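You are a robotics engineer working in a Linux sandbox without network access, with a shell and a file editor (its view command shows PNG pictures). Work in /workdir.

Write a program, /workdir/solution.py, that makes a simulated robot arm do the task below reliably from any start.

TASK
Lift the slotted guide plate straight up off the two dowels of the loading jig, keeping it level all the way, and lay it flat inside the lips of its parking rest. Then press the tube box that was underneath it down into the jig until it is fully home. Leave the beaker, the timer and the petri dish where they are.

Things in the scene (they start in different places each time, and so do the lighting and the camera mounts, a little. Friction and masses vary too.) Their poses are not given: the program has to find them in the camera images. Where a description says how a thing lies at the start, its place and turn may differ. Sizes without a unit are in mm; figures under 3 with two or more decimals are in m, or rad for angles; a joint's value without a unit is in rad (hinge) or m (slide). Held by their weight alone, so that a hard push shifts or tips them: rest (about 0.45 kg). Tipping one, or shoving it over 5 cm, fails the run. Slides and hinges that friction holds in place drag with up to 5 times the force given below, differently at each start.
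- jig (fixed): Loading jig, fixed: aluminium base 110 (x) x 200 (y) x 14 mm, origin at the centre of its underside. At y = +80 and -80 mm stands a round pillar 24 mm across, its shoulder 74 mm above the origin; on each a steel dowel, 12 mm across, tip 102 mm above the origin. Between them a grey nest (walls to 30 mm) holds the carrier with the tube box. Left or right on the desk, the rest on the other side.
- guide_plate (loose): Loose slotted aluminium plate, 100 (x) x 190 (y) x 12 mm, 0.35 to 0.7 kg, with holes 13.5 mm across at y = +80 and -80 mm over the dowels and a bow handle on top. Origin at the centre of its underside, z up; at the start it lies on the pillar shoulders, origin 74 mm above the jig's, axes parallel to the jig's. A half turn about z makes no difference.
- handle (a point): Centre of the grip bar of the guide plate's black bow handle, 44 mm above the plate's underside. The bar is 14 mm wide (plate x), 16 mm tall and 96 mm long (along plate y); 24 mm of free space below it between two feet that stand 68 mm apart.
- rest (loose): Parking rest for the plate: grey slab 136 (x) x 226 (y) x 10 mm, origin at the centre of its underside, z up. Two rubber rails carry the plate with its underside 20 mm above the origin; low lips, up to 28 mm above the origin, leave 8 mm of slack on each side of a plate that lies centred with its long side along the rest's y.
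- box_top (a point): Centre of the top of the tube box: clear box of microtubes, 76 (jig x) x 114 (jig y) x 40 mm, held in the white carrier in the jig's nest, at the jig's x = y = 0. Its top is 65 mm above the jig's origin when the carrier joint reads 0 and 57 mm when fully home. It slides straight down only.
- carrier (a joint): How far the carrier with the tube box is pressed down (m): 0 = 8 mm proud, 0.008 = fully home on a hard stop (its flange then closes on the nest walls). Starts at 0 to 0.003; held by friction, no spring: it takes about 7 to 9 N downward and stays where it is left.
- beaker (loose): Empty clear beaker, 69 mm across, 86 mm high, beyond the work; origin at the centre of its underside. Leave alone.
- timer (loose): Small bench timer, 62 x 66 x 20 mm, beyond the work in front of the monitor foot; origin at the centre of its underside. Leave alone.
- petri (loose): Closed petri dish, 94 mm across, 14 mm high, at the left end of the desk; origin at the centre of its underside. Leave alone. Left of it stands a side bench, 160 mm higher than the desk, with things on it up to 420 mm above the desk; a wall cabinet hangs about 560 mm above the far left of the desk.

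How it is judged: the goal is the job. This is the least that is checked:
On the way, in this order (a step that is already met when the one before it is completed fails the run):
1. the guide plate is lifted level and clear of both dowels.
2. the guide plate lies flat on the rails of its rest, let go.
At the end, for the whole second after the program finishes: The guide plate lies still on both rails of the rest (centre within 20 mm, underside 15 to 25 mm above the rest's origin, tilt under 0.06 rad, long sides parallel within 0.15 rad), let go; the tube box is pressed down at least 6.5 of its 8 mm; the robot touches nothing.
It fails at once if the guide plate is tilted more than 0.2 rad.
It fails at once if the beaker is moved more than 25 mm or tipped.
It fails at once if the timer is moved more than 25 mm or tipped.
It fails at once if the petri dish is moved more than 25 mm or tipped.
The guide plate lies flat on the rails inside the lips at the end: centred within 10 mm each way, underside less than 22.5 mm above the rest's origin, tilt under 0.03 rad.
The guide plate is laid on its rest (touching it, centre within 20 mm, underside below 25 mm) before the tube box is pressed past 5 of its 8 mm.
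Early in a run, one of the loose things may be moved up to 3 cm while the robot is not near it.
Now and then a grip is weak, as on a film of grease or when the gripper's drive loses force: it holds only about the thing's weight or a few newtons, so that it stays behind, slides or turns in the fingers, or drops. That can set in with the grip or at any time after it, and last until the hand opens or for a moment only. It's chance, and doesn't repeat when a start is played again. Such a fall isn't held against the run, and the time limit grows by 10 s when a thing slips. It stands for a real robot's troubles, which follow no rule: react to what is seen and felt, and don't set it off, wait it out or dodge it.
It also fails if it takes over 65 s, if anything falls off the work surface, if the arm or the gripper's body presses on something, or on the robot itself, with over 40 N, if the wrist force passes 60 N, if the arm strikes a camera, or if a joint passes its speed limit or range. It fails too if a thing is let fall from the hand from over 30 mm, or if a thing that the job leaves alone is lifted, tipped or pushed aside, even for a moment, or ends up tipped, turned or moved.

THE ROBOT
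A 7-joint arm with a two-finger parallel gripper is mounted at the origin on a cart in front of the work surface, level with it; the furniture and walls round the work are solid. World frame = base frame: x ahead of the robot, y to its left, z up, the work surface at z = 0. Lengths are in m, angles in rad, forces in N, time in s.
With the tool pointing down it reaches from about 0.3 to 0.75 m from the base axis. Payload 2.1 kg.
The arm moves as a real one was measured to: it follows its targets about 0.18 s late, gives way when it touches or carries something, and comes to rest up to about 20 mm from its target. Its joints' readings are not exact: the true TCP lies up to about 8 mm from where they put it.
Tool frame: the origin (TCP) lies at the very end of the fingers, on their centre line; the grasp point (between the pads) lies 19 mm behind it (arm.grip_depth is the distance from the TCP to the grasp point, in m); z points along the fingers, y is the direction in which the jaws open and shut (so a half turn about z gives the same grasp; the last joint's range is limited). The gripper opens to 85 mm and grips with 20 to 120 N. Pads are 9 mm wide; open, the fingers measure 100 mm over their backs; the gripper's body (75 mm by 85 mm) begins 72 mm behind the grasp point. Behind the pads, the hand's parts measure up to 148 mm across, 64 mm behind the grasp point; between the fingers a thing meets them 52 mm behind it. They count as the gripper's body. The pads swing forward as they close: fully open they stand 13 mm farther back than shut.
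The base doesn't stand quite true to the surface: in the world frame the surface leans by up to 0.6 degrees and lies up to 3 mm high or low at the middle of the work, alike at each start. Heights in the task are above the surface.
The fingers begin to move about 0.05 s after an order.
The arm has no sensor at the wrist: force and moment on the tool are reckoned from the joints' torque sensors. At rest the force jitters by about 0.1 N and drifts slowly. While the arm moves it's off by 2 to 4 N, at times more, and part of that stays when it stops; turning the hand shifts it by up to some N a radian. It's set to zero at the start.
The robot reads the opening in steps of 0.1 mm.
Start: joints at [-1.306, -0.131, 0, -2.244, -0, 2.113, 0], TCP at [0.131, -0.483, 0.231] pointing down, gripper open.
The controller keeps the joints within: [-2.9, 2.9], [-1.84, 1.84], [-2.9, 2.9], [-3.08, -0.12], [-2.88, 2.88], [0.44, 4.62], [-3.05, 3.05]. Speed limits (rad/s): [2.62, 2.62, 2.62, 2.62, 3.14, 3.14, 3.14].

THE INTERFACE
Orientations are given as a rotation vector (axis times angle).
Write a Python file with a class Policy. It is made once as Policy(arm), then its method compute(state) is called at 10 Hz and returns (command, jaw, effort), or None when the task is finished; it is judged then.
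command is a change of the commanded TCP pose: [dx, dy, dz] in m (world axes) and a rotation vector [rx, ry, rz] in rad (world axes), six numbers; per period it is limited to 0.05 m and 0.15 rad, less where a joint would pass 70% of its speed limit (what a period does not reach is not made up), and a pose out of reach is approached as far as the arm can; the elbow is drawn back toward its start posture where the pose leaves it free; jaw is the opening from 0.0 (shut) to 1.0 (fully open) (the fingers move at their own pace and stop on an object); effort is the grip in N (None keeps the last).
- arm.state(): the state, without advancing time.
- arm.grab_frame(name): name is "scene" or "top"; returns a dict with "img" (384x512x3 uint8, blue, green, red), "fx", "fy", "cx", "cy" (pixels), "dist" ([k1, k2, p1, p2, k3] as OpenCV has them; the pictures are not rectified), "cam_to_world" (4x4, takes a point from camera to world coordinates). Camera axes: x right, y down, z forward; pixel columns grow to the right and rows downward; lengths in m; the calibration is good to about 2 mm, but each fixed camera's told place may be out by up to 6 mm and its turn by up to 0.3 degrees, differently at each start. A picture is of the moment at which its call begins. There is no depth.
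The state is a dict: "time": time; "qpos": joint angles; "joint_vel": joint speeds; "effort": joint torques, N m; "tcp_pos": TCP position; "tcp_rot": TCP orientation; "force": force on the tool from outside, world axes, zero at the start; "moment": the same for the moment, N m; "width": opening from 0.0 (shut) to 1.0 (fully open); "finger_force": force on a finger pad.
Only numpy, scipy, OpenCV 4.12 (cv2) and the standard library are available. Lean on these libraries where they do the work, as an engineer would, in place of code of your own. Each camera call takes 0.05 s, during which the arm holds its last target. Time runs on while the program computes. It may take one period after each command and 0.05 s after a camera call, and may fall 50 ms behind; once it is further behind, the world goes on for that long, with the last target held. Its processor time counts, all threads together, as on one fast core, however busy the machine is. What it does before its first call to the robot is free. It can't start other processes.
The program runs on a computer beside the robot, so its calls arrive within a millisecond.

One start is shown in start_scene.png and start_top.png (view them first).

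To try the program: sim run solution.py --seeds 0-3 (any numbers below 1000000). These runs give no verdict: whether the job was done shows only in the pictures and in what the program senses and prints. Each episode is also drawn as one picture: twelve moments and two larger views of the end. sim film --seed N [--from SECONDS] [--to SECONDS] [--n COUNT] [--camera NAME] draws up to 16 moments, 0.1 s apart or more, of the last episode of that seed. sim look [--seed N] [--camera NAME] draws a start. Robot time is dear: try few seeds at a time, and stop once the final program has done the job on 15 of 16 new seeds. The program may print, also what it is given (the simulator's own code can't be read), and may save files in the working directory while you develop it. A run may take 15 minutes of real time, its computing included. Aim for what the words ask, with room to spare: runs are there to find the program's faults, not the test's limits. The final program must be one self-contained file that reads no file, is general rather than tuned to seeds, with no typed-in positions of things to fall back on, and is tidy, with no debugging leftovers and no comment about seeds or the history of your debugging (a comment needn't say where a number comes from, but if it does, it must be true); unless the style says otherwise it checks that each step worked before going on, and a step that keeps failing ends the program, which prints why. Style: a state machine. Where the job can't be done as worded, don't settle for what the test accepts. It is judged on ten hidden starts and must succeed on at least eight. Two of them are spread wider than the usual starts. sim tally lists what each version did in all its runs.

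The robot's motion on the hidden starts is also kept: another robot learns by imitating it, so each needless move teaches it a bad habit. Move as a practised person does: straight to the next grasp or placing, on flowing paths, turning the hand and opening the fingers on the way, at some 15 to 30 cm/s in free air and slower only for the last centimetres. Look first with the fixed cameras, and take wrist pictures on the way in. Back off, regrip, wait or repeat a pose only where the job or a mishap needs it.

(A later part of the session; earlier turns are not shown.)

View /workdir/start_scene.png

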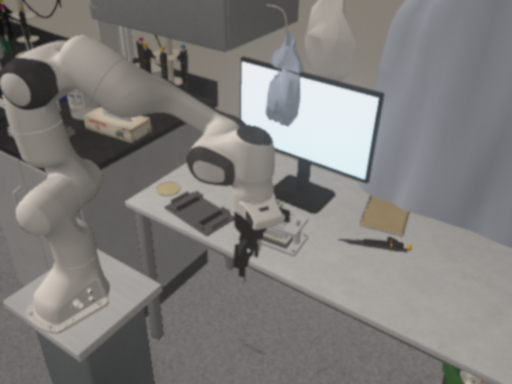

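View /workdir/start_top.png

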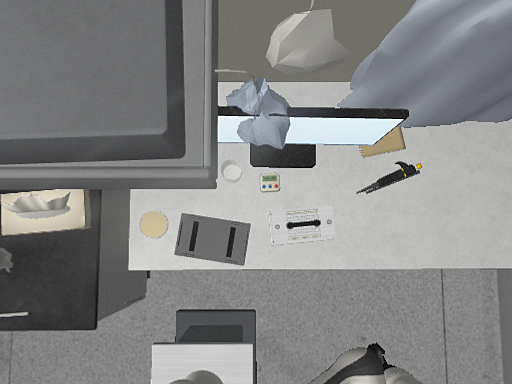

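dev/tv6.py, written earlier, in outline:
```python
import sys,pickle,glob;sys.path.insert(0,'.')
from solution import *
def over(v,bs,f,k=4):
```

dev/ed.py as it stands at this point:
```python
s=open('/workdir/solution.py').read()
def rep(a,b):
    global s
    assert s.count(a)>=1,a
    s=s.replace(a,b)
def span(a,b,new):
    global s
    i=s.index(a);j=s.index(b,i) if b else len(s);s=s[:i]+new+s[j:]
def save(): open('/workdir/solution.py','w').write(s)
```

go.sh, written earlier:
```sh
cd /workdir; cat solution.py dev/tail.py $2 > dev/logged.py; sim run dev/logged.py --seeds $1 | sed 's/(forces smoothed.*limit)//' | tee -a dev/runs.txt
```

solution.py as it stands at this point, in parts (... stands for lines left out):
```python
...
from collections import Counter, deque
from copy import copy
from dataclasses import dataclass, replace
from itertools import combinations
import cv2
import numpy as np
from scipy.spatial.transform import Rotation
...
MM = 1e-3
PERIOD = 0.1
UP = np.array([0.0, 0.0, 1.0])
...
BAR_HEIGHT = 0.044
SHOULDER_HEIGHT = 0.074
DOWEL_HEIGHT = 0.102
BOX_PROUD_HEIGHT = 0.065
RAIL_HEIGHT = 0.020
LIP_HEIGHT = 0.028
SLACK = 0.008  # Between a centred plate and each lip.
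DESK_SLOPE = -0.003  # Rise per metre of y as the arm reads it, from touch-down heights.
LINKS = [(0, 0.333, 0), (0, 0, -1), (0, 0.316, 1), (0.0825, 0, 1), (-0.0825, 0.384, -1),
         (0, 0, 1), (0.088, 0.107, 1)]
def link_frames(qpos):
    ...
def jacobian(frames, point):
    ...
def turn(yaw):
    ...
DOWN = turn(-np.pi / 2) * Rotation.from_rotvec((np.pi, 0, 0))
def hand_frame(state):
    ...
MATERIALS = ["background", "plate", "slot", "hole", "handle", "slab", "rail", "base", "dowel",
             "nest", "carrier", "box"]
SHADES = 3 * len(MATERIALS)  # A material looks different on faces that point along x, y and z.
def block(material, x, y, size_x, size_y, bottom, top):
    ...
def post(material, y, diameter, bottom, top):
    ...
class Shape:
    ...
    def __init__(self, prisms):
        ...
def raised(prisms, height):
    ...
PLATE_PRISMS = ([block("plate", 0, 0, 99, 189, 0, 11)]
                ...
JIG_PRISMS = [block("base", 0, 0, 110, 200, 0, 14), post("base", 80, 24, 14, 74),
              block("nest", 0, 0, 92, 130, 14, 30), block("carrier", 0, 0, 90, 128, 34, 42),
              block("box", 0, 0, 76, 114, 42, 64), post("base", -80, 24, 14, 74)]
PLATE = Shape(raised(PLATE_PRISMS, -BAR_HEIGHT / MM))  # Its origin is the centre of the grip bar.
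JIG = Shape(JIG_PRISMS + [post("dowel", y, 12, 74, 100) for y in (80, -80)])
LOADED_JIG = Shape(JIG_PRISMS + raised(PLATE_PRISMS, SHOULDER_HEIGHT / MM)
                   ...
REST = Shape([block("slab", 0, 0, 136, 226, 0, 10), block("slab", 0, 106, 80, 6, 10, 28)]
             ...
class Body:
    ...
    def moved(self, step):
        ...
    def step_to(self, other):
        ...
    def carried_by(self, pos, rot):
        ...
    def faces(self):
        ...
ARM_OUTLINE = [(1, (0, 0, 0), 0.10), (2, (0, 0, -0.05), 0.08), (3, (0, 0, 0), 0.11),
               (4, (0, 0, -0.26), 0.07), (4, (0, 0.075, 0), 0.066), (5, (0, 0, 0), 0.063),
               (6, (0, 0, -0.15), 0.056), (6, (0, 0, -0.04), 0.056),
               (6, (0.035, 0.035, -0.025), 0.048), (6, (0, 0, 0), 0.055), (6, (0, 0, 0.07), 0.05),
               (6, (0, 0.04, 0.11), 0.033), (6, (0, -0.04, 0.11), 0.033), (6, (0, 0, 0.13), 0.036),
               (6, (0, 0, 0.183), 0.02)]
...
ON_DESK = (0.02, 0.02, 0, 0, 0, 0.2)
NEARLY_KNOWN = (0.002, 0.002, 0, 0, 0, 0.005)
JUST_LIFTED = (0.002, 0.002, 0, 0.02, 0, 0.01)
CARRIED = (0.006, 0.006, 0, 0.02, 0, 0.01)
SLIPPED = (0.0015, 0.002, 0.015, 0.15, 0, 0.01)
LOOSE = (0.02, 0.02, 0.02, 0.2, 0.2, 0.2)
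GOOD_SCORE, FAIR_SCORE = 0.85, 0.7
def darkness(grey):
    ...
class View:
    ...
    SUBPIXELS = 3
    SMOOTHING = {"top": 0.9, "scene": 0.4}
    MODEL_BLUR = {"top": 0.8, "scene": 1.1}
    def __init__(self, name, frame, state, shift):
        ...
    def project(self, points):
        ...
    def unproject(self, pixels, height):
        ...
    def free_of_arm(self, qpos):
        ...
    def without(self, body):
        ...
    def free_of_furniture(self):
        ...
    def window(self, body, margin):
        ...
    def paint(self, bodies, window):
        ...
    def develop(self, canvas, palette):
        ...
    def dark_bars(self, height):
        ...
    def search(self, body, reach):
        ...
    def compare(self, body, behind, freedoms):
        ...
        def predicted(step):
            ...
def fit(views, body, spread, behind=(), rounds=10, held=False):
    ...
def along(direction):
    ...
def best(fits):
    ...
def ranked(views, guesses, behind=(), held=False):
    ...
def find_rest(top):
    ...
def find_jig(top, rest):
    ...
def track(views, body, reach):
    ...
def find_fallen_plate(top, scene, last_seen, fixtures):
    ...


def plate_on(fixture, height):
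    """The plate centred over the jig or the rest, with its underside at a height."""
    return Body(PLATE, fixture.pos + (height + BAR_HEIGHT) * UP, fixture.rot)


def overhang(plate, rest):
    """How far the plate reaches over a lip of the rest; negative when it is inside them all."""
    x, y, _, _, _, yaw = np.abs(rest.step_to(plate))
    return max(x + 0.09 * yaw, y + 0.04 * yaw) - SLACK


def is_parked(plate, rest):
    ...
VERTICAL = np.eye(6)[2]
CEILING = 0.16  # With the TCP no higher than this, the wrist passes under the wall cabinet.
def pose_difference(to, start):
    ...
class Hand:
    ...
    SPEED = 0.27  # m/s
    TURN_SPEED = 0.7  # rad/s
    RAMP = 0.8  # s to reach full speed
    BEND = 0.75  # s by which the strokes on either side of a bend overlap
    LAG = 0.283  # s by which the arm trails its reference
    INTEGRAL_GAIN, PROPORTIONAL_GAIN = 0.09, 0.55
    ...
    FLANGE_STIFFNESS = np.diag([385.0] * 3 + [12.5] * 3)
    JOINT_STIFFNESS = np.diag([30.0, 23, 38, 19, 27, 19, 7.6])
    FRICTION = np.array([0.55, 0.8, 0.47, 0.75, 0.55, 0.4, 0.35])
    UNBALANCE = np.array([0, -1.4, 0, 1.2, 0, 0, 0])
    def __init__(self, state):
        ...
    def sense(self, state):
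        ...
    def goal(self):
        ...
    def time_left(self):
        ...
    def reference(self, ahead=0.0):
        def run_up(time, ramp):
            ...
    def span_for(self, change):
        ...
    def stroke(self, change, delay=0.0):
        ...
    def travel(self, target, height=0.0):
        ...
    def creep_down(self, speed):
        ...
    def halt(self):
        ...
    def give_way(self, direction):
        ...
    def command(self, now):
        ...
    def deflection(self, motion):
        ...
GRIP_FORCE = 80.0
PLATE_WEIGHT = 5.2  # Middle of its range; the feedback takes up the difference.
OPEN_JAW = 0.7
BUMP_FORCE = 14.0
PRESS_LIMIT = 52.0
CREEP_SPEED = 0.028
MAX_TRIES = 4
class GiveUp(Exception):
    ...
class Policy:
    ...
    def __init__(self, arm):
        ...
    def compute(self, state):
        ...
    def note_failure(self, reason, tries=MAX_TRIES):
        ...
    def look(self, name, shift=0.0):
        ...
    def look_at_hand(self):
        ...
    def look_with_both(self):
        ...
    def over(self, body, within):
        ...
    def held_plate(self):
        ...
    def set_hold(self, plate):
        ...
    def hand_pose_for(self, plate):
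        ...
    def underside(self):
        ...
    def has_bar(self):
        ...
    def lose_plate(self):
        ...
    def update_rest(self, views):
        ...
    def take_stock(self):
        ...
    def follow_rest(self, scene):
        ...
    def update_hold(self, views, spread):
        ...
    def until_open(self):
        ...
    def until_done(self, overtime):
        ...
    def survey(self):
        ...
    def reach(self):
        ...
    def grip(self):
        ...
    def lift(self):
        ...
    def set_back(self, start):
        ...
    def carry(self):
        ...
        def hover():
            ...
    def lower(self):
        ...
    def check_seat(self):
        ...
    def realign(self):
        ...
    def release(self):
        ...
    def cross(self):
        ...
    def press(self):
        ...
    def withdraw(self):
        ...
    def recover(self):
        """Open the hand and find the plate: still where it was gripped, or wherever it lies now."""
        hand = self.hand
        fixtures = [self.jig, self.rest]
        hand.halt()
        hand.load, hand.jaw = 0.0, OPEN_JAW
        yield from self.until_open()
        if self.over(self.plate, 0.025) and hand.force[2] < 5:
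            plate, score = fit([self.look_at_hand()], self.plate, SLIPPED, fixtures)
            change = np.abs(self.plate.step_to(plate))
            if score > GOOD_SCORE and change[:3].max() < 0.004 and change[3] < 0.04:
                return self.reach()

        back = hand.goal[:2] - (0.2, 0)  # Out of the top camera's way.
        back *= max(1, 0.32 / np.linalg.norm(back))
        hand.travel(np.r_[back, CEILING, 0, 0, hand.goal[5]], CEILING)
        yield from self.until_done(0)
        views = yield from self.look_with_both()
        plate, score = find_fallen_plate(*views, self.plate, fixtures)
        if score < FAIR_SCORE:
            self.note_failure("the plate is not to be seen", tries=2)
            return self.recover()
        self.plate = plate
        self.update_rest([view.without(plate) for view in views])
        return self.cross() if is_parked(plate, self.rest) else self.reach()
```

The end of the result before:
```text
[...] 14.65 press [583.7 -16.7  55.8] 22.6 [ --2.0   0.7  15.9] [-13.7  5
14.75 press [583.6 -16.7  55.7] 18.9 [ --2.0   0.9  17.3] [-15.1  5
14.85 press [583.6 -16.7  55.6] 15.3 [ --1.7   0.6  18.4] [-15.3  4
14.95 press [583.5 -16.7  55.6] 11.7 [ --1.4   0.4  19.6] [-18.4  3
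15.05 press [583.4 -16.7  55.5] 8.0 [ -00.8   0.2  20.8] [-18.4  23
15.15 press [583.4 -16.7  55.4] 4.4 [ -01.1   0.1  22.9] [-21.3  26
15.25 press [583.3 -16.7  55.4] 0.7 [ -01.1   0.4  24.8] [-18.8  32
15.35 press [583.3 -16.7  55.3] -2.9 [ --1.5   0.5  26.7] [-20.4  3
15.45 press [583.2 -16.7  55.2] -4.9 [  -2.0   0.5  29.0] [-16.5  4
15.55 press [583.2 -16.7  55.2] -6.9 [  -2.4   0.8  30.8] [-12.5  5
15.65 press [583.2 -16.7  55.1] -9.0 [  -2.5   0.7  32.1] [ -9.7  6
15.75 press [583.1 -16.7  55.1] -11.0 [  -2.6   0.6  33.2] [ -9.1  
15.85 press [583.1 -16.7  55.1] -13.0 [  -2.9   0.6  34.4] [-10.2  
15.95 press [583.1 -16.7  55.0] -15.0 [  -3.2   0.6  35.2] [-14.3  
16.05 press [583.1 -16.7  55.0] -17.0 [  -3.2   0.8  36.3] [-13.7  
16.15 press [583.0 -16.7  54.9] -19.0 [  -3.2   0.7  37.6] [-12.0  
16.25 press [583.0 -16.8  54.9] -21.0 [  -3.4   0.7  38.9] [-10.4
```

```bash
cd /workdir; sim film --seed 24 --from 5.5 --to 8 --n 8; sim film --seed 25 --from 5.5 --to 8 --n 8; ls -t pics | head -3
```

View /workdir/pics/film_63_24.png

View /workdir/pics/film_63_25.png

```text
picture: /workdir/pics/part_1_24.png
picture: /workdir/pics/part_2_25.png
part_2_25.png
part_1_24.png
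film_65_26.png
```

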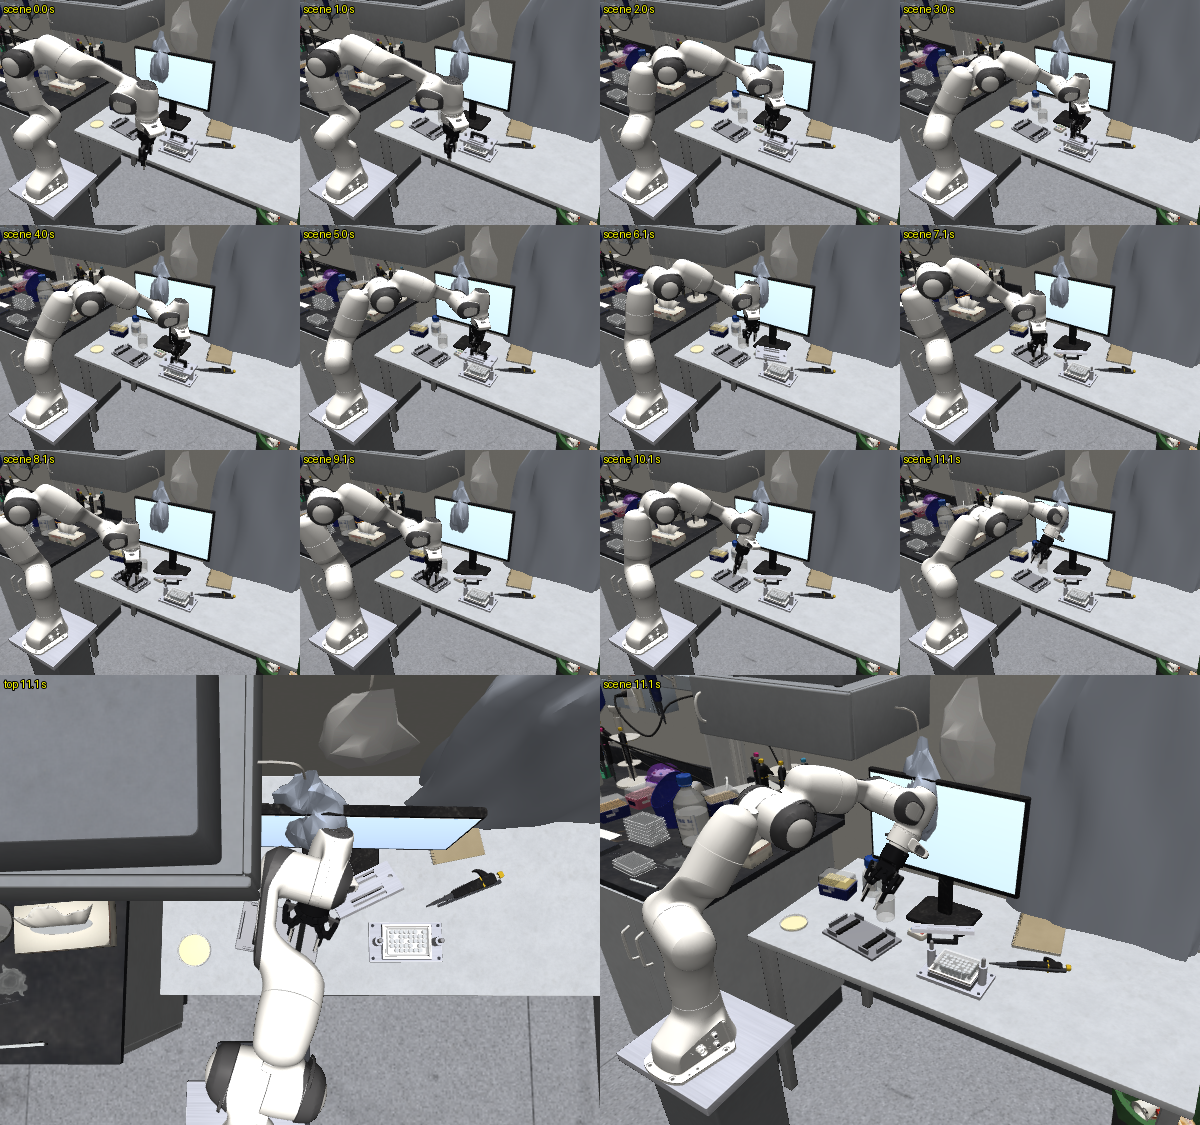

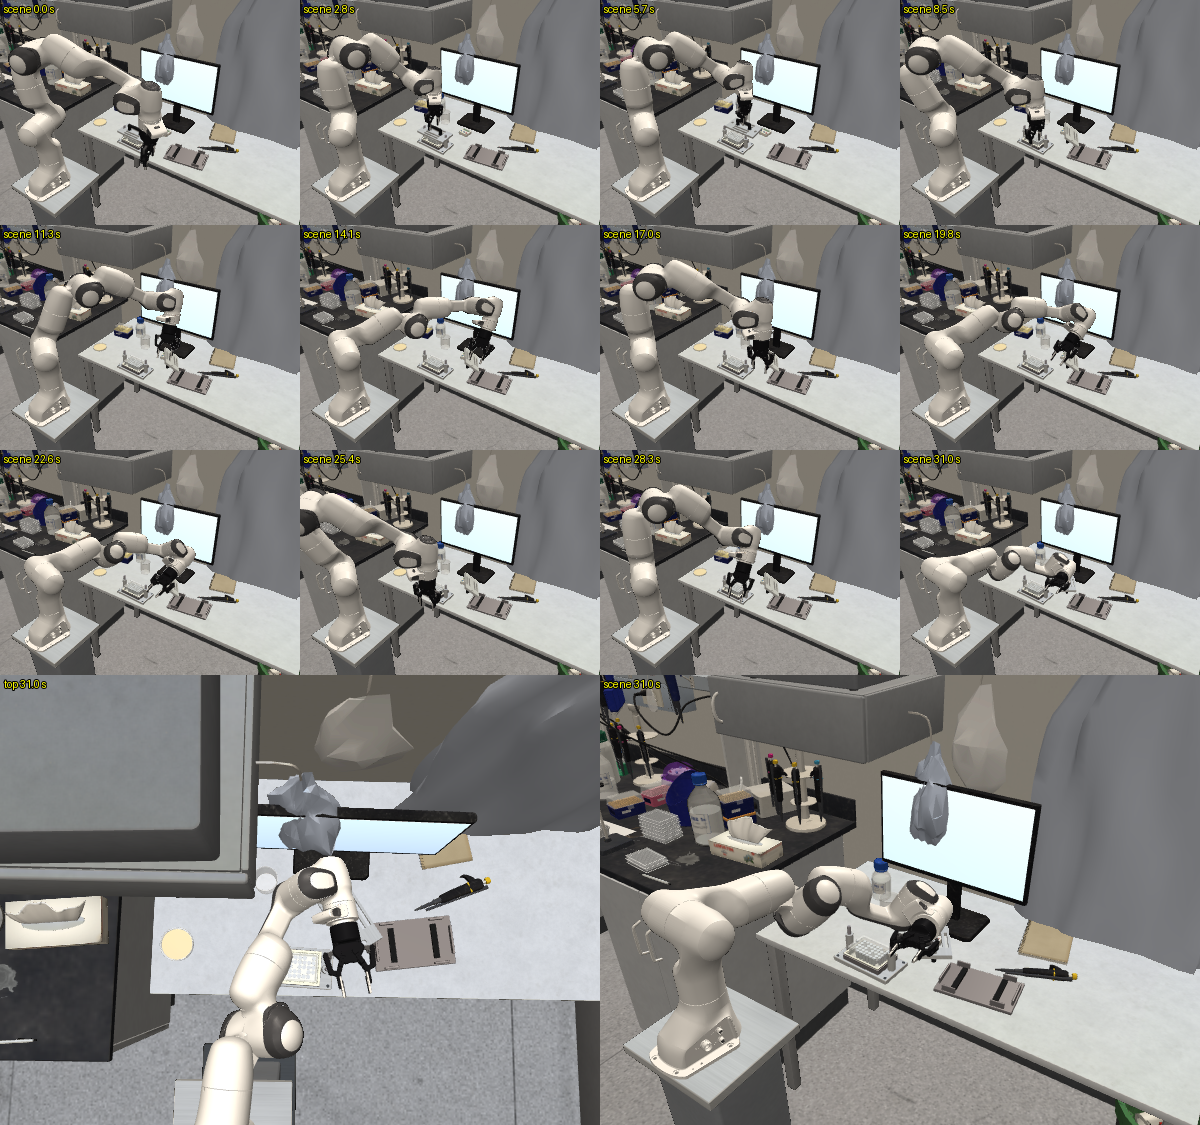

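```bash
cd /workdir; cat > dev/tv10.py <<'E'
import sys;sys.path.insert(0,'dev')
from tv6 import *
for fn in sorted(glob.glob('data/d_*'))[4:]:
    L,F=pickle.load(open(fn,'rb'))
    for i,x in enumerate(F):
        if x[:2]==('top','recover'):
            l=[a for a in L if a['st']['time']<x[2]['time']-.05][-1];v=[View(y[0],y[3],y[2],l['sr']*(y[0]=='scene')) for y in F[i:i+2]]
            p,s=find_fallen_plate(*v,B(PLATE,l['plate']),[B(JIG,l['jig']),B(REST,l['rest'])]);print(fn[-12:],'%.2f'%s,p.pos*1e3,p.rot.as_rotvec()*1e3,can_be_gripped(p))
E
cd dev; python3 - <<'E'
from ed import *
rep("def overhang(",'''def can_be_gripped(plate):
    """Handle up, and not leaning so that the wrist would reach the monitor or the wall cabinet."""
    normal = plate.rot.apply(UP)
    wrist = plate.pos + 0.36 * normal
    return normal[2] > np.cos(0.6) and wrist[0] < 0.68


def overhang(''')
rep('''        if score < FAIR_SCORE:
            self.note_failure("the plate is not to be seen", tries=2)''','''        if score < GOOD_SCORE or not can_be_gripped(plate):
            self.note_failure("the plate is not seen lying with its handle up in reach", tries=2)''')
save()
E
cd ..; OMP_NUM_THREADS=1 python3 dev/tv10.py
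```

```text
60084326.pkl 0.96 [535.1 -306.0  66.0] [-237.5  34.1  75.9] True
71259393.pkl 0.96 [510.7 -227.3  61.6] [138.8  83.1 -159.5] True
50471506.pkl 0.91 [521.8 -45.5  68.0] [-45.6 -20.0 178.8] True
78564787.pkl 0.98 [498.1 -447.3  64.2] [  7.9 -23.1 -210.5] True
```

```bash
cd /workdir; sed -i 's/would reach the monitor or the wall cabinet\./would reach the monitor./; s/wrist\[0\] < 0.68/wrist[0] < 0.7/' solution.py; bash dev/go.sh 24-25 dev/t2.py; OMP_NUM_THREADS=1 python3 dev/tv10.py | tail -n +5; sed -n '1,/^# -* state machine/p' solution.py; awk 'length>104' solution.py
```

```text
seed 24: ran (13.37 s, 2.32 s of it while the program computed)
  peaks : {'wrist_N': 6.95, 'joint_speed': 0.31}
  printed:
    /workdir/data/d_1799219476022629843.pkl
    DROP at 0.17 5.6083
    Trying again at 5.8 s: the plate slipped out of the fingers.
    Trying again at 7.8 s: the plate is not seen lying with its handle up in reach.
    Giving up: the plate is not seen lying with its handle up in reach.
    reach 0.0, grip 3.3, lift 3.9, carry 4.8, recover 5.8, end 11.1 cpu [  47.6  228.4 1251.1 1770.9]
seed 25: ran (13.52 s, 2.38 s of it while the program computed)
  peaks : {'wrist_N': 7.14, 'joint_speed': 0.27}
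  printed:
    /workdir/data/d_1799219475866198214.pkl
    DROP at 0.13 5.6167
    Trying again at 5.8 s: the plate slipped out of the fingers.
    Trying again at 7.8 s: the plate is not seen lying with its handle up in reach.
    Giving up: the plate is not seen lying with its handle up in reach.
    reach 0.0, grip 3.4, lift 4.0, carry 4.9, recover 5.8, end 10.8 cpu [  95.9  136.4 1240.5 2033.8]
seed 24 drawn, picture: /workdir/pics/film_67_24.png
seed 25 drawn, picture: /workdir/pics/film_67_25.png
2 run
66198214.pkl 0.73 [524.6 -407.6 134.4] [-554.7 465.6 -1474.7] False
66198214.pkl 0.73 [524.1 -409.2 130.5] [-475.7 516.4 -1495.0] False
22629843.pkl 0.89 [546.3 -145.1 148.3] [616.8 529.8 1336.1] False
22629843.pkl 0.89 [546.0 -144.0 101.1] [560.1 560.3 1359.9] False
"""Move the guide plate from its jig to the parking rest, then press the tube box home.

The parts are found by fitting drawn models to the two fixed cameras' pictures. The hand follows
smooth, overlapping strokes under a servo that cancels the arm's friction and sag. Policy is
the state machine; each state checks its result by touch or by sight.
"""
from collections import Counter, deque
from copy import copy
from dataclasses import dataclass, replace
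from itertools import combinations

import cv2
import numpy as np
from scipy.spatial.transform import Rotation

cv2.setNumThreads(1)

MM = 1e-3
PERIOD = 0.1
UP = np.array([0.0, 0.0, 1.0])

# Heights in m: above the plate's underside, and above the origin of the jig or the rest.
BAR_HEIGHT = 0.044
SHOULDER_HEIGHT = 0.074
DOWEL_HEIGHT = 0.102
BOX_PROUD_HEIGHT = 0.065
RAIL_HEIGHT = 0.020
LIP_HEIGHT = 0.028
SLACK = 0.008  # Between a centred plate and each lip.
DESK_SLOPE = -0.003  # Rise per metre of y as the arm reads it, from touch-down heights.


# ------------------------------------------------------------------------------------ kinematics

# Modified Denavit-Hartenberg rows (a, d, twist in quarter turns); the last ends at the flange.
LINKS = [(0, 0.333, 0), (0, 0, -1), (0, 0.316, 1), (0.0825, 0, 1), (-0.0825, 0.384, -1),
         (0, 0, 1), (0.088, 0.107, 1)]


def link_frames(qpos):
    frame, frames = np.eye(4), []
    for (a, d, twist), angle in zip(LINKS, qpos):
        ct, st = np.cos(twist * np.pi / 2), np.sin(twist * np.pi / 2)
        c, s = np.cos(angle), np.sin(angle)
        frame = frame @ [[c, -s, 0, a], [s * ct, c * ct, -st, -d * st],
                         [s * st, c * st, ct, d * ct], [0, 0, 0, 1]]
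        frames.append(frame)
    return np.array(frames)


def jacobian(frames, point):
    axes = frames[:, :3, 2]
    return np.vstack([np.cross(axes, point - frames[:, :3, 3]).T, axes.T])


def turn(yaw):
    return Rotation.from_rotvec(yaw * UP)


# The hand's rotation is counted from DOWN, in which it grips a plate whose axes are the world's.
DOWN = turn(-np.pi / 2) * Rotation.from_rotvec((np.pi, 0, 0))


def hand_frame(state):
    return np.array(state["tcp_pos"]), Rotation.from_rotvec(state["tcp_rot"]) * DOWN.inv()


# ---------------------------------------------------------------------------------------- models

MATERIALS = ["background", "plate", "slot", "hole", "handle", "slab", "rail", "base", "dowel",
             "nest", "carrier", "box"]
SHADES = 3 * len(MATERIALS)  # A material looks different on faces that point along x, y and z.


def block(material, x, y, size_x, size_y, bottom, top):
    corners = np.array([(1, 1), (-1, 1), (-1, -1), (1, -1)])
    return material, (x, y) + corners * (size_x, size_y) / 2, bottom, top


def post(material, y, diameter, bottom, top):
    angles = (np.arange(8) + 0.5) * np.pi / 4
    return material, (0, y) + 0.525 * diameter * np.c_[np.cos(angles), np.sin(angles)], bottom, top


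class Shape:
    """The faces of upright prisms given in mm, in the order in which they are painted."""

    def __init__(self, prisms):
        faces, normals, shades = [], [], []
        for material, outline, bottom, top in prisms:
            sides = [([(*a, bottom), (*b, bottom), (*b, top), (*a, top)],
                      (b[1] - a[1], a[0] - b[0], 0))
                     for a, b in zip(outline, np.roll(outline, -1, 0)) if top > bottom]
            for face, normal in sides + [([(*a, top) for a in outline], UP)]:
                faces.append(np.repeat(face, 8 // len(face), 0))
                normals.append(normal)
                shades.append(3 * MATERIALS.index(material) + np.abs(normal).argmax())
        self.faces = np.array(faces) * MM
        self.normals = np.array(normals, float)
        self.shades = np.array(shades)


def raised(prisms, height):
    return [(material, outline, bottom + height, top + height)
            for material, outline, bottom, top in prisms]


# Parts with rounded edges are drawn a little under size.
PLATE_PRISMS = ([block("plate", 0, 0, 99, 189, 0, 11)]
                + [block("slot", x, 0, 9, 100, 11, 11) for x in (-38, -20, 20, 38)]
                + [post("hole", y, 13.5, 11, 11) for y in (80, -80)]
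                + [post("handle", y, 20, 12, 14) for y in (41, -41)]
                + [post("handle", y, 14, 12, 40) for y in (41, -41)]
                + [block("handle", 0, 0, 12, 93, 37, 49)])
JIG_PRISMS = [block("base", 0, 0, 110, 200, 0, 14), post("base", 80, 24, 14, 74),
              block("nest", 0, 0, 92, 130, 14, 30), block("carrier", 0, 0, 90, 128, 34, 42),
              block("box", 0, 0, 76, 114, 42, 64), post("base", -80, 24, 14, 74)]

PLATE = Shape(raised(PLATE_PRISMS, -BAR_HEIGHT / MM))  # Its origin is the centre of the grip bar.
JIG = Shape(JIG_PRISMS + [post("dowel", y, 12, 74, 100) for y in (80, -80)])
LOADED_JIG = Shape(JIG_PRISMS + raised(PLATE_PRISMS, SHOULDER_HEIGHT / MM)
                   + [post("dowel", y, 11, 86, 100) for y in (80, -80)])
REST = Shape([block("slab", 0, 0, 136, 226, 0, 10), block("slab", 0, 106, 80, 6, 10, 28)]
             + [block("slab", 61, y, 6, 40, 10, 28) for y in (70, -70)]
             + [block("rail", 0, y, 96, 16, 10, 20) for y in (60, -60)]
             + [block("slab", -61, y, 6, 40, 10, 28) for y in (70, -70)]
             + [block("slab", 0, -106, 80, 6, 10, 28)])


@dataclass(frozen=True, eq=False)
class Body:
    shape: Shape
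    pos: np.ndarray
    rot: Rotation

    def moved(self, step):
        """The body shifted by step[:3] and turned by step[3:], both in its own axes."""
        return Body(self.shape, self.pos + self.rot.apply(step[:3]),
                    self.rot * Rotation.from_rotvec(step[3:]))

    def step_to(self, other):
        back = self.rot.inv()
        return np.r_[back.apply(other.pos - self.pos), (back * other.rot).as_rotvec()]

    def carried_by(self, pos, rot):
        """From a hand's frame to the world."""
        return Body(self.shape, pos + rot.apply(self.pos), rot * self.rot)

    def faces(self):
        return self.shape.faces @ self.rot.as_matrix().T + self.pos


# ---------------------------------------------------------------------------------------- vision

# Spheres (link, centre in the link's frame, radius); the hulls of neighbours enclose the arm.
ARM_OUTLINE = [(1, (0, 0, 0), 0.10), (2, (0, 0, -0.05), 0.08), (3, (0, 0, 0), 0.11),
               (4, (0, 0, -0.26), 0.07), (4, (0, 0.075, 0), 0.066), (5, (0, 0, 0), 0.063),
               (6, (0, 0, -0.15), 0.056), (6, (0, 0, -0.04), 0.056),
               (6, (0.035, 0.035, -0.025), 0.048), (6, (0, 0, 0), 0.055), (6, (0, 0, 0.07), 0.05),
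               (6, (0, 0.04, 0.11), 0.033), (6, (0, -0.04, 0.11), 0.033), (6, (0, 0, 0.13), 0.036),
               (6, (0, 0, 0.183), 0.02)]

# How far a pose may be from its guess: x, y, z and the turns about them, in the body's axes.
ON_DESK = (0.02, 0.02, 0, 0, 0, 0.2)
NEARLY_KNOWN = (0.002, 0.002, 0, 0, 0, 0.005)
JUST_LIFTED = (0.002, 0.002, 0, 0.02, 0, 0.01)
CARRIED = (0.006, 0.006, 0, 0.02, 0, 0.01)
SLIPPED = (0.0015, 0.002, 0.015, 0.15, 0, 0.01)
LOOSE = (0.02, 0.02, 0.02, 0.2, 0.2, 0.2)
GOOD_SCORE, FAIR_SCORE = 0.85, 0.7


def darkness(grey):
    """How much darker than its surroundings each pixel of a narrow feature is, from 0 to 1."""
    surroundings = cv2.morphologyEx(grey, cv2.MORPH_CLOSE, np.ones((11, 11), np.uint8))
    return 1 - (grey + 1) / (surroundings + 1)


class View:
    """One picture with its camera model, and the pixels that the arm leaves free."""

    SUBPIXELS = 3
    SMOOTHING = {"top": 0.9, "scene": 0.4}
    MODEL_BLUR = {"top": 0.8, "scene": 1.1}

    def __init__(self, name, frame, state, shift):
        grey = cv2.cvtColor(frame["img"].astype(np.float32), cv2.COLOR_BGR2GRAY)
        self.image = cv2.GaussianBlur(grey, (0, 0), self.SMOOTHING[name])
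        self.blur = self.MODEL_BLUR[name]
        self.matrix = np.array([[frame["fx"], 0, frame["cx"]], [0, frame["fy"], frame["cy"]],
                                [0, 0, 1]])
        self.dist = np.array(frame["dist"], float)
        pose = np.array(frame["cam_to_world"], float)
        self.axes, self.eye = pose[:3, :3], pose[:3, 3] + shift
        self.free = self.free_of_arm(state["qpos"])
        self.hand, self.shift = hand_frame(state), shift

    def project(self, points):
        local = (points - self.eye) @ self.axes
        x, y = local[..., 0] / local[..., 2], local[..., 1] / local[..., 2]
        k1, k2, p1, p2, k3 = self.dist
        r2 = x * x + y * y
        gain = 1 + r2 * (k1 + r2 * (k2 + r2 * k3)) + 2 * (p1 * y + p2 * x)
        bent = np.stack([x * gain + p2 * r2, y * gain + p1 * r2], -1)
        return bent * self.matrix.diagonal()[:2] + self.matrix[:2, 2]

    def unproject(self, pixels, height):
        flat = cv2.undistortPoints(np.array(pixels, float).reshape(-1, 1, 2), self.matrix, self.dist)
        rays = np.c_[flat[:, 0], np.ones(len(flat))] @ self.axes.T
        return self.eye + rays * (height - self.eye[2]) / rays[:, 2:]

    def free_of_arm(self, qpos):
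        frames = link_frames(qpos)
        angles = np.linspace(0, 2 * np.pi, 16, endpoint=False)
        ring = np.c_[np.cos(angles), np.sin(angles)] @ self.axes[:, :2].T
        rings = [self.project(frames[link, :3] @ (*centre, 1) + radius * ring)
                 for link, centre, radius in ARM_OUTLINE]
        free = np.ones(self.image.shape[:2], np.uint8)
        for pair in zip(rings, rings[1:]):
            cv2.fillConvexPoly(free, cv2.convexHull(np.vstack(pair).round().astype(np.int32)), 0)
        return free

    def without(self, body):
        """The same view with the pixels that a body covers ruled out."""
        view = copy(self)
        covered = np.zeros_like(self.free)
        for face in self.project(body.faces()).round().astype(np.int32):
            cv2.fillConvexPoly(covered, face, 1)
        view.free = self.free * (cv2.dilate(covered, np.ones((5, 5), np.uint8)) == 0)
        return view

    def free_of_furniture(self):
        """The pixels away from broad dark things, such as the wall cabinet's front."""
        dark = np.uint8(self.image < 0.5 * np.percentile(self.image, 90))
        broad = cv2.erode(dark, np.ones((7, 17), np.uint8))
        return 1 - cv2.dilate(broad, np.ones((13, 23), np.uint8))

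    def window(self, body, margin):
        """The rows and columns of the picture round a body."""
        pixels = self.project(body.faces()).reshape(-1, 2)[:, ::-1]
        size = np.array(self.free.shape)
        low = np.clip(pixels.min(0) - margin, 0, size - 8).astype(int)
        high = np.clip(pixels.max(0) + margin + 1, low + 8, size).astype(int)
        return np.s_[low[0]:high[0], low[1]:high[1]]

    def paint(self, bodies, window):
        """The shade of each subpixel of the window."""
        rows, cols = window
        n = self.SUBPIXELS
        canvas = np.zeros((n * (rows.stop - rows.start), n * (cols.stop - cols.start)), np.uint8)
        for body in bodies:
            faces = body.faces()
            facing = (body.rot.apply(body.shape.normals) * (self.eye - faces[:, 0])).sum(1) > 0
            corners = (self.project(faces[facing]) - (cols.start, rows.start) + 0.5) * n - 0.5
            for face, shade in zip((16 * corners).round().astype(np.int32),
                                   body.shape.shades[facing].tolist()):
                cv2.fillConvexPoly(canvas, face, shade, shift=4)
        return canvas

    def develop(self, canvas, palette):
        """What the camera would make of a painted canvas, given a grey value for each shade."""
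        table = np.zeros(256, np.float32)
        table[:SHADES] = palette
        size = (canvas.shape[1] // self.SUBPIXELS, canvas.shape[0] // self.SUBPIXELS)
        small = cv2.resize(cv2.LUT(canvas, table), size, interpolation=cv2.INTER_AREA)
        return cv2.GaussianBlur(small, (7, 7), self.blur)

    def dark_bars(self, height):
        """Centre and direction of each dark bar of about a rail's or the handle's size in reach."""
        dark, bars = darkness(self.image) * self.free, []
        for threshold in (0.3, 0.45, 0.6):
            _, labels, stats, _ = cv2.connectedComponentsWithStats(np.uint8(dark > threshold))
            areas = stats[:, cv2.CC_STAT_AREA]
            for label in np.flatnonzero((areas > 60) & (areas < 450)):
                points = self.unproject(cv2.findNonZero(np.uint8(labels == label)), height)
                variances, axes = np.linalg.eigh(np.cov(points[:, :2].T))
                width, length = np.sqrt(12 * np.abs(variances))
                centre = points.mean(0)
                in_reach = centre[0] > 0.3 and np.hypot(*centre[:2]) < 0.9
                new = all(np.linalg.norm(centre - other) > 0.006 for other, _ in bars)
                if in_reach and new and 0.06 < length < 0.13 and 0.009 < width < 0.028:
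                    bars.append((centre, axes[:, 1]))
        return bars

    def search(self, body, reach):
        """The body slid over the desk, by up to reach pixels, to where its black parts match."""
        window = self.window(body, reach)
        wider = tuple(slice(s.start - reach, s.stop + reach) for s in window)
        palette = np.outer([70 if name in ("handle", "rail") else 200 for name in MATERIALS],
                           (0.8, 0.8, 1)).ravel()
        palette[0] = 200
        drawn = darkness(self.develop(self.paint([body], wider), palette))
        misfit = cv2.matchTemplate(drawn, darkness(self.image[window]), cv2.TM_SQDIFF,
                                   mask=self.free[window])
        shift = reach - np.array(cv2.minMaxLoc(misfit)[2])
        return replace(body, pos=self.unproject(self.project(body.pos) + shift, body.pos[2])[0])

    def compare(self, body, behind, freedoms):
        """Gauss-Newton terms of the body's pose, and the squared misfit and contrast.

        The shades' grey values are fitted too, and the background is filled in from round the
        outline, so neither colours nor lighting need to be known.
        """
        window = self.window(body, 7)
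        grey, free = self.image[window], self.free[window]
        solid = np.arange(SHADES) > 0
        canvas = self.paint([*behind, body], window)
        used = (self.develop(self.paint([body], window), solid) > 0.02) & (free > 0)
        if used.sum() < 150:
            return np.zeros((len(freedoms),) * 2), np.zeros(len(freedoms)), np.ones(2)

        bare = 1 - self.develop(canvas, solid)
        known = ((bare > 0.98) * free + 1e-5).astype(np.float32)
        background = cv2.GaussianBlur(grey * known, (0, 0), 2) / cv2.GaussianBlur(known, (0, 0), 2)
        seen = (grey - bare * background)[used]
        shades = np.flatnonzero(np.bincount(canvas.ravel(), minlength=SHADES) * solid)
        cover = np.array([self.develop(canvas, np.arange(SHADES) == s)[used] for s in shades])
        typical = cover @ grey[used] / (cover.sum(1) + 1e-3)
        weight = np.ones(len(seen))
        for _ in range(3):
            values = np.linalg.solve((cover * weight) @ cover.T + 0.3 * np.eye(len(shades)),
                                     (cover * weight) @ seen + 0.3 * typical)
            residual = seen - values @ cover
            noise = 1.0 + np.percentile(np.abs(residual), 80)
            weight = 1 / (1 + (residual / (2 * noise)) ** 2)
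        palette = np.zeros(SHADES)
        palette[shades] = values

        def predicted(step):
            moved = self.paint([*behind, body.moved(step)], window)
            return (self.develop(moved, palette) - self.develop(moved, solid) * background)[used]

        probes = np.diag([0.0015] * 3 + [0.02] * 3)[freedoms]
        slopes = np.reshape([(predicted(step) - predicted(-step)) / (2 * step.max())
                             for step in probes], (-1, len(seen)))
        weighted = slopes * weight / (2 * noise) ** 2  # Neighbouring pixels err alike.
        squares = len(seen) * np.array([residual.var(), grey[used].var()])
        return weighted @ slopes.T, weighted @ residual, squares


def fit(views, body, spread, behind=(), rounds=10, held=False):
    """Refine a pose that is known to within spread (0 = fixed). Returns the body and a score.

    The score is the share of the pictures' contrast that the model explains. A held body's pose
    is in the hand's frame, so its views may be of different moments.
    """
    freedoms = np.flatnonzero(spread)
    prior = np.diag(np.array(spread)[freedoms] ** -2.0)
    placed = [(view, body.carried_by(*view.hand) if held else body) for view in views]
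    step = np.zeros(6)
    for _ in range(rounds):
        curvatures, gradients, squares = zip(*(view.compare(guess.moved(step), behind, freedoms)
                                               for view, guess in placed))
        change = np.linalg.solve(prior + sum(curvatures), sum(gradients) - prior @ step[freedoms])
        step[freedoms] += change
        if np.all(np.abs(change) < np.where(freedoms < 3, 0.0003, 0.004)):
            break
    misfit, contrast = sum(squares)
    return body.moved(step), 1 - misfit / contrast


def along(direction):
    """The level orientation, turned least, whose y axis lies along a direction."""
    return turn(np.arctan2(direction[1], direction[0]) % np.pi - np.pi / 2)


def best(fits):
    return max(fits, key=lambda result: result[1], default=(None, 0.0))


def ranked(views, guesses, behind=(), held=False):
    """The guesses, the best match first."""
    return sorted(guesses, key=lambda guess: -fit(views, guess, np.zeros(6), behind, held=held)[1])


def find_rest(top):
    """The rest, found by its two parallel rails, 120 mm apart."""
    guesses = [Body(REST, (a + b) / 2 * (1, 1, 0), along((-u[1], u[0])))
               for (a, u), (b, v) in combinations(top.dark_bars(RAIL_HEIGHT), 2)
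               if abs(np.linalg.norm(a - b) - 0.12) < 0.012 and abs(u @ v) > 0.97
               and abs(u @ (a - b)[:2]) < 0.025]
    return best(fit([top], guess, ON_DESK) for guess in guesses)


def find_jig(top, rest):
    """The loaded jig, found by the plate's handle, whose outline centres below the bar."""
    guesses = [Body(LOADED_JIG, centre * (1, 1, 0), along(direction))
               for centre, direction in top.dark_bars(SHOULDER_HEIGHT + BAR_HEIGHT - 0.012)]
    return best(fit([top], guess, ON_DESK) for guess in guesses
                if np.linalg.norm(guess.pos - rest.pos) > 0.11 and guess.rot.magnitude() < 1.0)


def track(views, body, reach):
    """A body that stands on the desk, within reach pixels of where it is expected."""
    guesses = [body] + [view.search(body, reach) for view in views]
    return fit(views, ranked(views, guesses)[0], ON_DESK)


def find_fallen_plate(top, scene, last_seen, fixtures):
    """The plate at any height and tilt: first its outline from above, then from both sides."""
    guesses = [last_seen] + [Body(PLATE, centre + 0.012 * UP, along(direction))
                             for centre, direction in top.dark_bars(0.07)
                             if any(np.linalg.norm(centre - body.pos) < 0.3 for body in fixtures)]
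    outline, _ = best(fit([top], guess, ON_DESK, fixtures) for guess in guesses)
    pixel = top.project(outline.pos - 0.02 * UP)
    guesses = [Body(PLATE, top.unproject(pixel, height)[0], outline.rot)
               .moved((0, 0, 0, pitch, roll, 0)).moved((0, 0, 0.02, 0, 0, 0))
               for height in np.arange(0.024, 0.135, 0.012)
               for pitch in (-0.5, -0.3, -0.15, 0, 0.15, 0.3, 0.5) for roll in (-0.2, 0, 0.2)]
    return best(fit([top, scene], guess, LOOSE, fixtures)
                for guess in ranked([scene], guesses, fixtures)[:4])


def plate_on(fixture, height):
    """The plate centred over the jig or the rest, with its underside at a height."""
    return Body(PLATE, fixture.pos + (height + BAR_HEIGHT) * UP, fixture.rot)


def can_be_gripped(plate):
    """Handle up, and not leaning so that the wrist would reach the monitor."""
    normal = plate.rot.apply(UP)
    wrist = plate.pos + 0.36 * normal
    return normal[2] > np.cos(0.6) and wrist[0] < 0.7


def overhang(plate, rest):
    """How far the plate reaches over a lip of the rest; negative when it is inside them all."""
    x, y, _, _, _, yaw = np.abs(rest.step_to(plate))
    return max(x + 0.09 * yaw, y + 0.04 * yaw) - SLACK


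def is_parked(plate, rest):
    """A plate on a lip leans by 0.05 rad or more; the limits leave room for the cameras' error."""
    tilt = np.linalg.norm(rest.step_to(plate)[3:5])
    return overhang(plate, rest) < (0.002 if tilt < 0.035 else -0.002)


# ---------------------------------------------------------------------------------------- motion

# A hand pose is six numbers: the TCP's position and the hand's rotation vector.
VERTICAL = np.eye(6)[2]
CEILING = 0.16  # With the TCP no higher than this, the wrist passes under the wall cabinet.


def pose_difference(to, start):
    rotation = Rotation.from_rotvec(to[3:]) * Rotation.from_rotvec(start[3:]).inv()
    return np.r_[to[:3] - start[:3], rotation.as_rotvec()]


class Hand:
    """Sums strokes into a reference path and keeps the soft, sticky arm on it."""

    SPEED = 0.27  # m/s
    TURN_SPEED = 0.7  # rad/s
    RAMP = 0.8  # s to reach full speed
    BEND = 0.75  # s by which the strokes on either side of a bend overlap
    LAG = 0.283  # s by which the arm trails its reference
    INTEGRAL_GAIN, PROPORTIONAL_GAIN = 0.09, 0.55
    # The arm's springs, and the friction and unbalanced weight at its joints, from logged motion.
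    FLANGE_STIFFNESS = np.diag([385.0] * 3 + [12.5] * 3)
    JOINT_STIFFNESS = np.diag([30.0, 23, 38, 19, 27, 19, 7.6])
    FRICTION = np.array([0.55, 0.8, 0.47, 0.75, 0.55, 0.4, 0.35])
    UNBALANCE = np.array([0, -1.4, 0, 1.2, 0, 0, 0])

    def __init__(self, state):
        self.sense(state)
        self.origin = self.pose.copy()
        self.commanded = self.pose.copy()
        self.strokes = []
        self.clock = 0.0
        self.history = deque([np.r_[state["time"], self.pose]], maxlen=8)
        self.integral = np.zeros(6)
        self.sliding = np.zeros(7)
        self.steered = np.ones(6)  # 1 on the axes under feedback, 0 on those left to a contact.
        self.load = 0.0  # Upward force that the hand is to exert.
        self.jaw = state["width"]

    def sense(self, state):
        self.state = state
        self.pos, self.rot = hand_frame(state)
        self.pose = np.r_[self.pos, self.rot.as_rotvec()]
        self.force = np.array(state["force"])
        self.opening = 0.085 * state["width"]

    @property
    def goal(self):
        return self.origin + sum(stroke[0] for stroke in self.strokes)

    @property
    def time_left(self):
        """Until the reference comes to rest; negative once it has."""
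        return max((start + span for _, start, span in self.strokes), default=0.0) - self.clock

    def reference(self, ahead=0.0):
        def run_up(time, ramp):
            rising = np.clip(time, 0, ramp)
            return (rising - ramp / np.pi * np.sin(np.pi * rising / ramp)) / 2 + max(time - ramp, 0)

        pose = self.origin.copy()
        for change, start, span in self.strokes:
            ramp, time = min(self.RAMP, span / 2), self.clock + ahead - start
            pose += change * (run_up(time, ramp) - run_up(time - span + ramp, ramp)) / (span - ramp)
        return pose

    def span_for(self, change):
        at_speed = max(np.linalg.norm(change[:3]) / self.SPEED,
                       np.linalg.norm(change[3:]) / self.TURN_SPEED)
        if at_speed > self.RAMP:
            return at_speed + self.RAMP
        return np.clip(2.6 * np.sqrt(at_speed), 0.5, 2 * self.RAMP)

    def stroke(self, change, delay=0.0):
        """Add a smooth move to whatever is under way. Returns the time until it ends."""
        span, delay = self.span_for(change), max(delay, 0.0)
        self.strokes.append((change, self.clock + delay, span))
        return delay + span

    def travel(self, target, height=0.0):
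        """Up to a height, across and down to the target, round bends. Returns when across ends."""
        rise = height - self.goal[2]
        delay = self.stroke(rise * VERTICAL) - self.BEND if rise > 0.001 else 0.0
        above = np.r_[target[:2], min(self.goal[2], CEILING), target[3:]]
        across = self.stroke(above - self.goal, delay)
        self.stroke(target - above, across - self.BEND)
        return across

    def creep_down(self, speed):
        self.origin[2] -= speed * PERIOD

    def halt(self):
        self.origin, self.strokes = self.reference(), []

    def give_way(self, direction):
        """Stop, and take the hand's actual place along a direction as its reference."""
        self.halt()
        self.origin[:3] += direction * (direction @ (self.pos - self.origin[:3]))
        for entry in self.history:
            entry[1:] = self.origin

    def command(self, now):
        """The change of the commanded pose for the period that begins now."""
        self.clock += PERIOD
        before, reference, after = (self.reference(ahead) for ahead in (-PERIOD, 0, PERIOD))
        self.history.append(np.r_[now + PERIOD, reference])
        times, *paths = np.transpose(self.history)
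        moments = self.state["time"] + PERIOD - self.LAG + np.array([-0.09, 0, 0.09])
        expected = np.array([np.interp(moments, times, path).mean() for path in paths])
        error = pose_difference(expected, self.pose) * self.steered
        limit = np.repeat((0.025, 0.06), 3)
        self.integral = np.clip(self.integral + self.INTEGRAL_GAIN * error, -limit, limit)

        target = reference + self.integral + self.PROPORTIONAL_GAIN * error
        target += self.deflection(reference - before + 0.1 * error)
        target[2] += 0.35 * (before - 2 * reference + after)[2]  # Against the arm's inertia.
        change = pose_difference(target, self.commanded)
        change /= max(1, np.linalg.norm(change[:3]) / 0.045, np.linalg.norm(change[3:]) / 0.12)
        rotation = Rotation.from_rotvec(change[3:]) * Rotation.from_rotvec(self.commanded[3:])
        self.commanded = np.r_[self.commanded[:3] + change[:3], rotation.as_rotvec()]
        return change

    def deflection(self, motion):
        """How far the target must lead for the arm's springs to bear the friction and the load."""
        qpos = self.state["qpos"]
        frames = link_frames(qpos)
        tool, flange = jacobian(frames, self.pos), jacobian(frames, frames[-1, :3, 3])
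        inverse = np.linalg.pinv(tool)
        elbow_return = -0.083 * qpos[2] * (np.eye(7) - inverse @ tool)[:, 2]
        self.sliding = np.clip(self.sliding + (inverse @ motion + elbow_return) / 0.002, -1, 1)
        torque = self.FRICTION * self.sliding + self.UNBALANCE + tool[2] * self.load
        stiffness = flange.T @ self.FLANGE_STIFFNESS @ flange + self.JOINT_STIFFNESS
        return tool @ np.linalg.solve(stiffness, torque)


# --------------------------------------------------------------------------------- state machine
```

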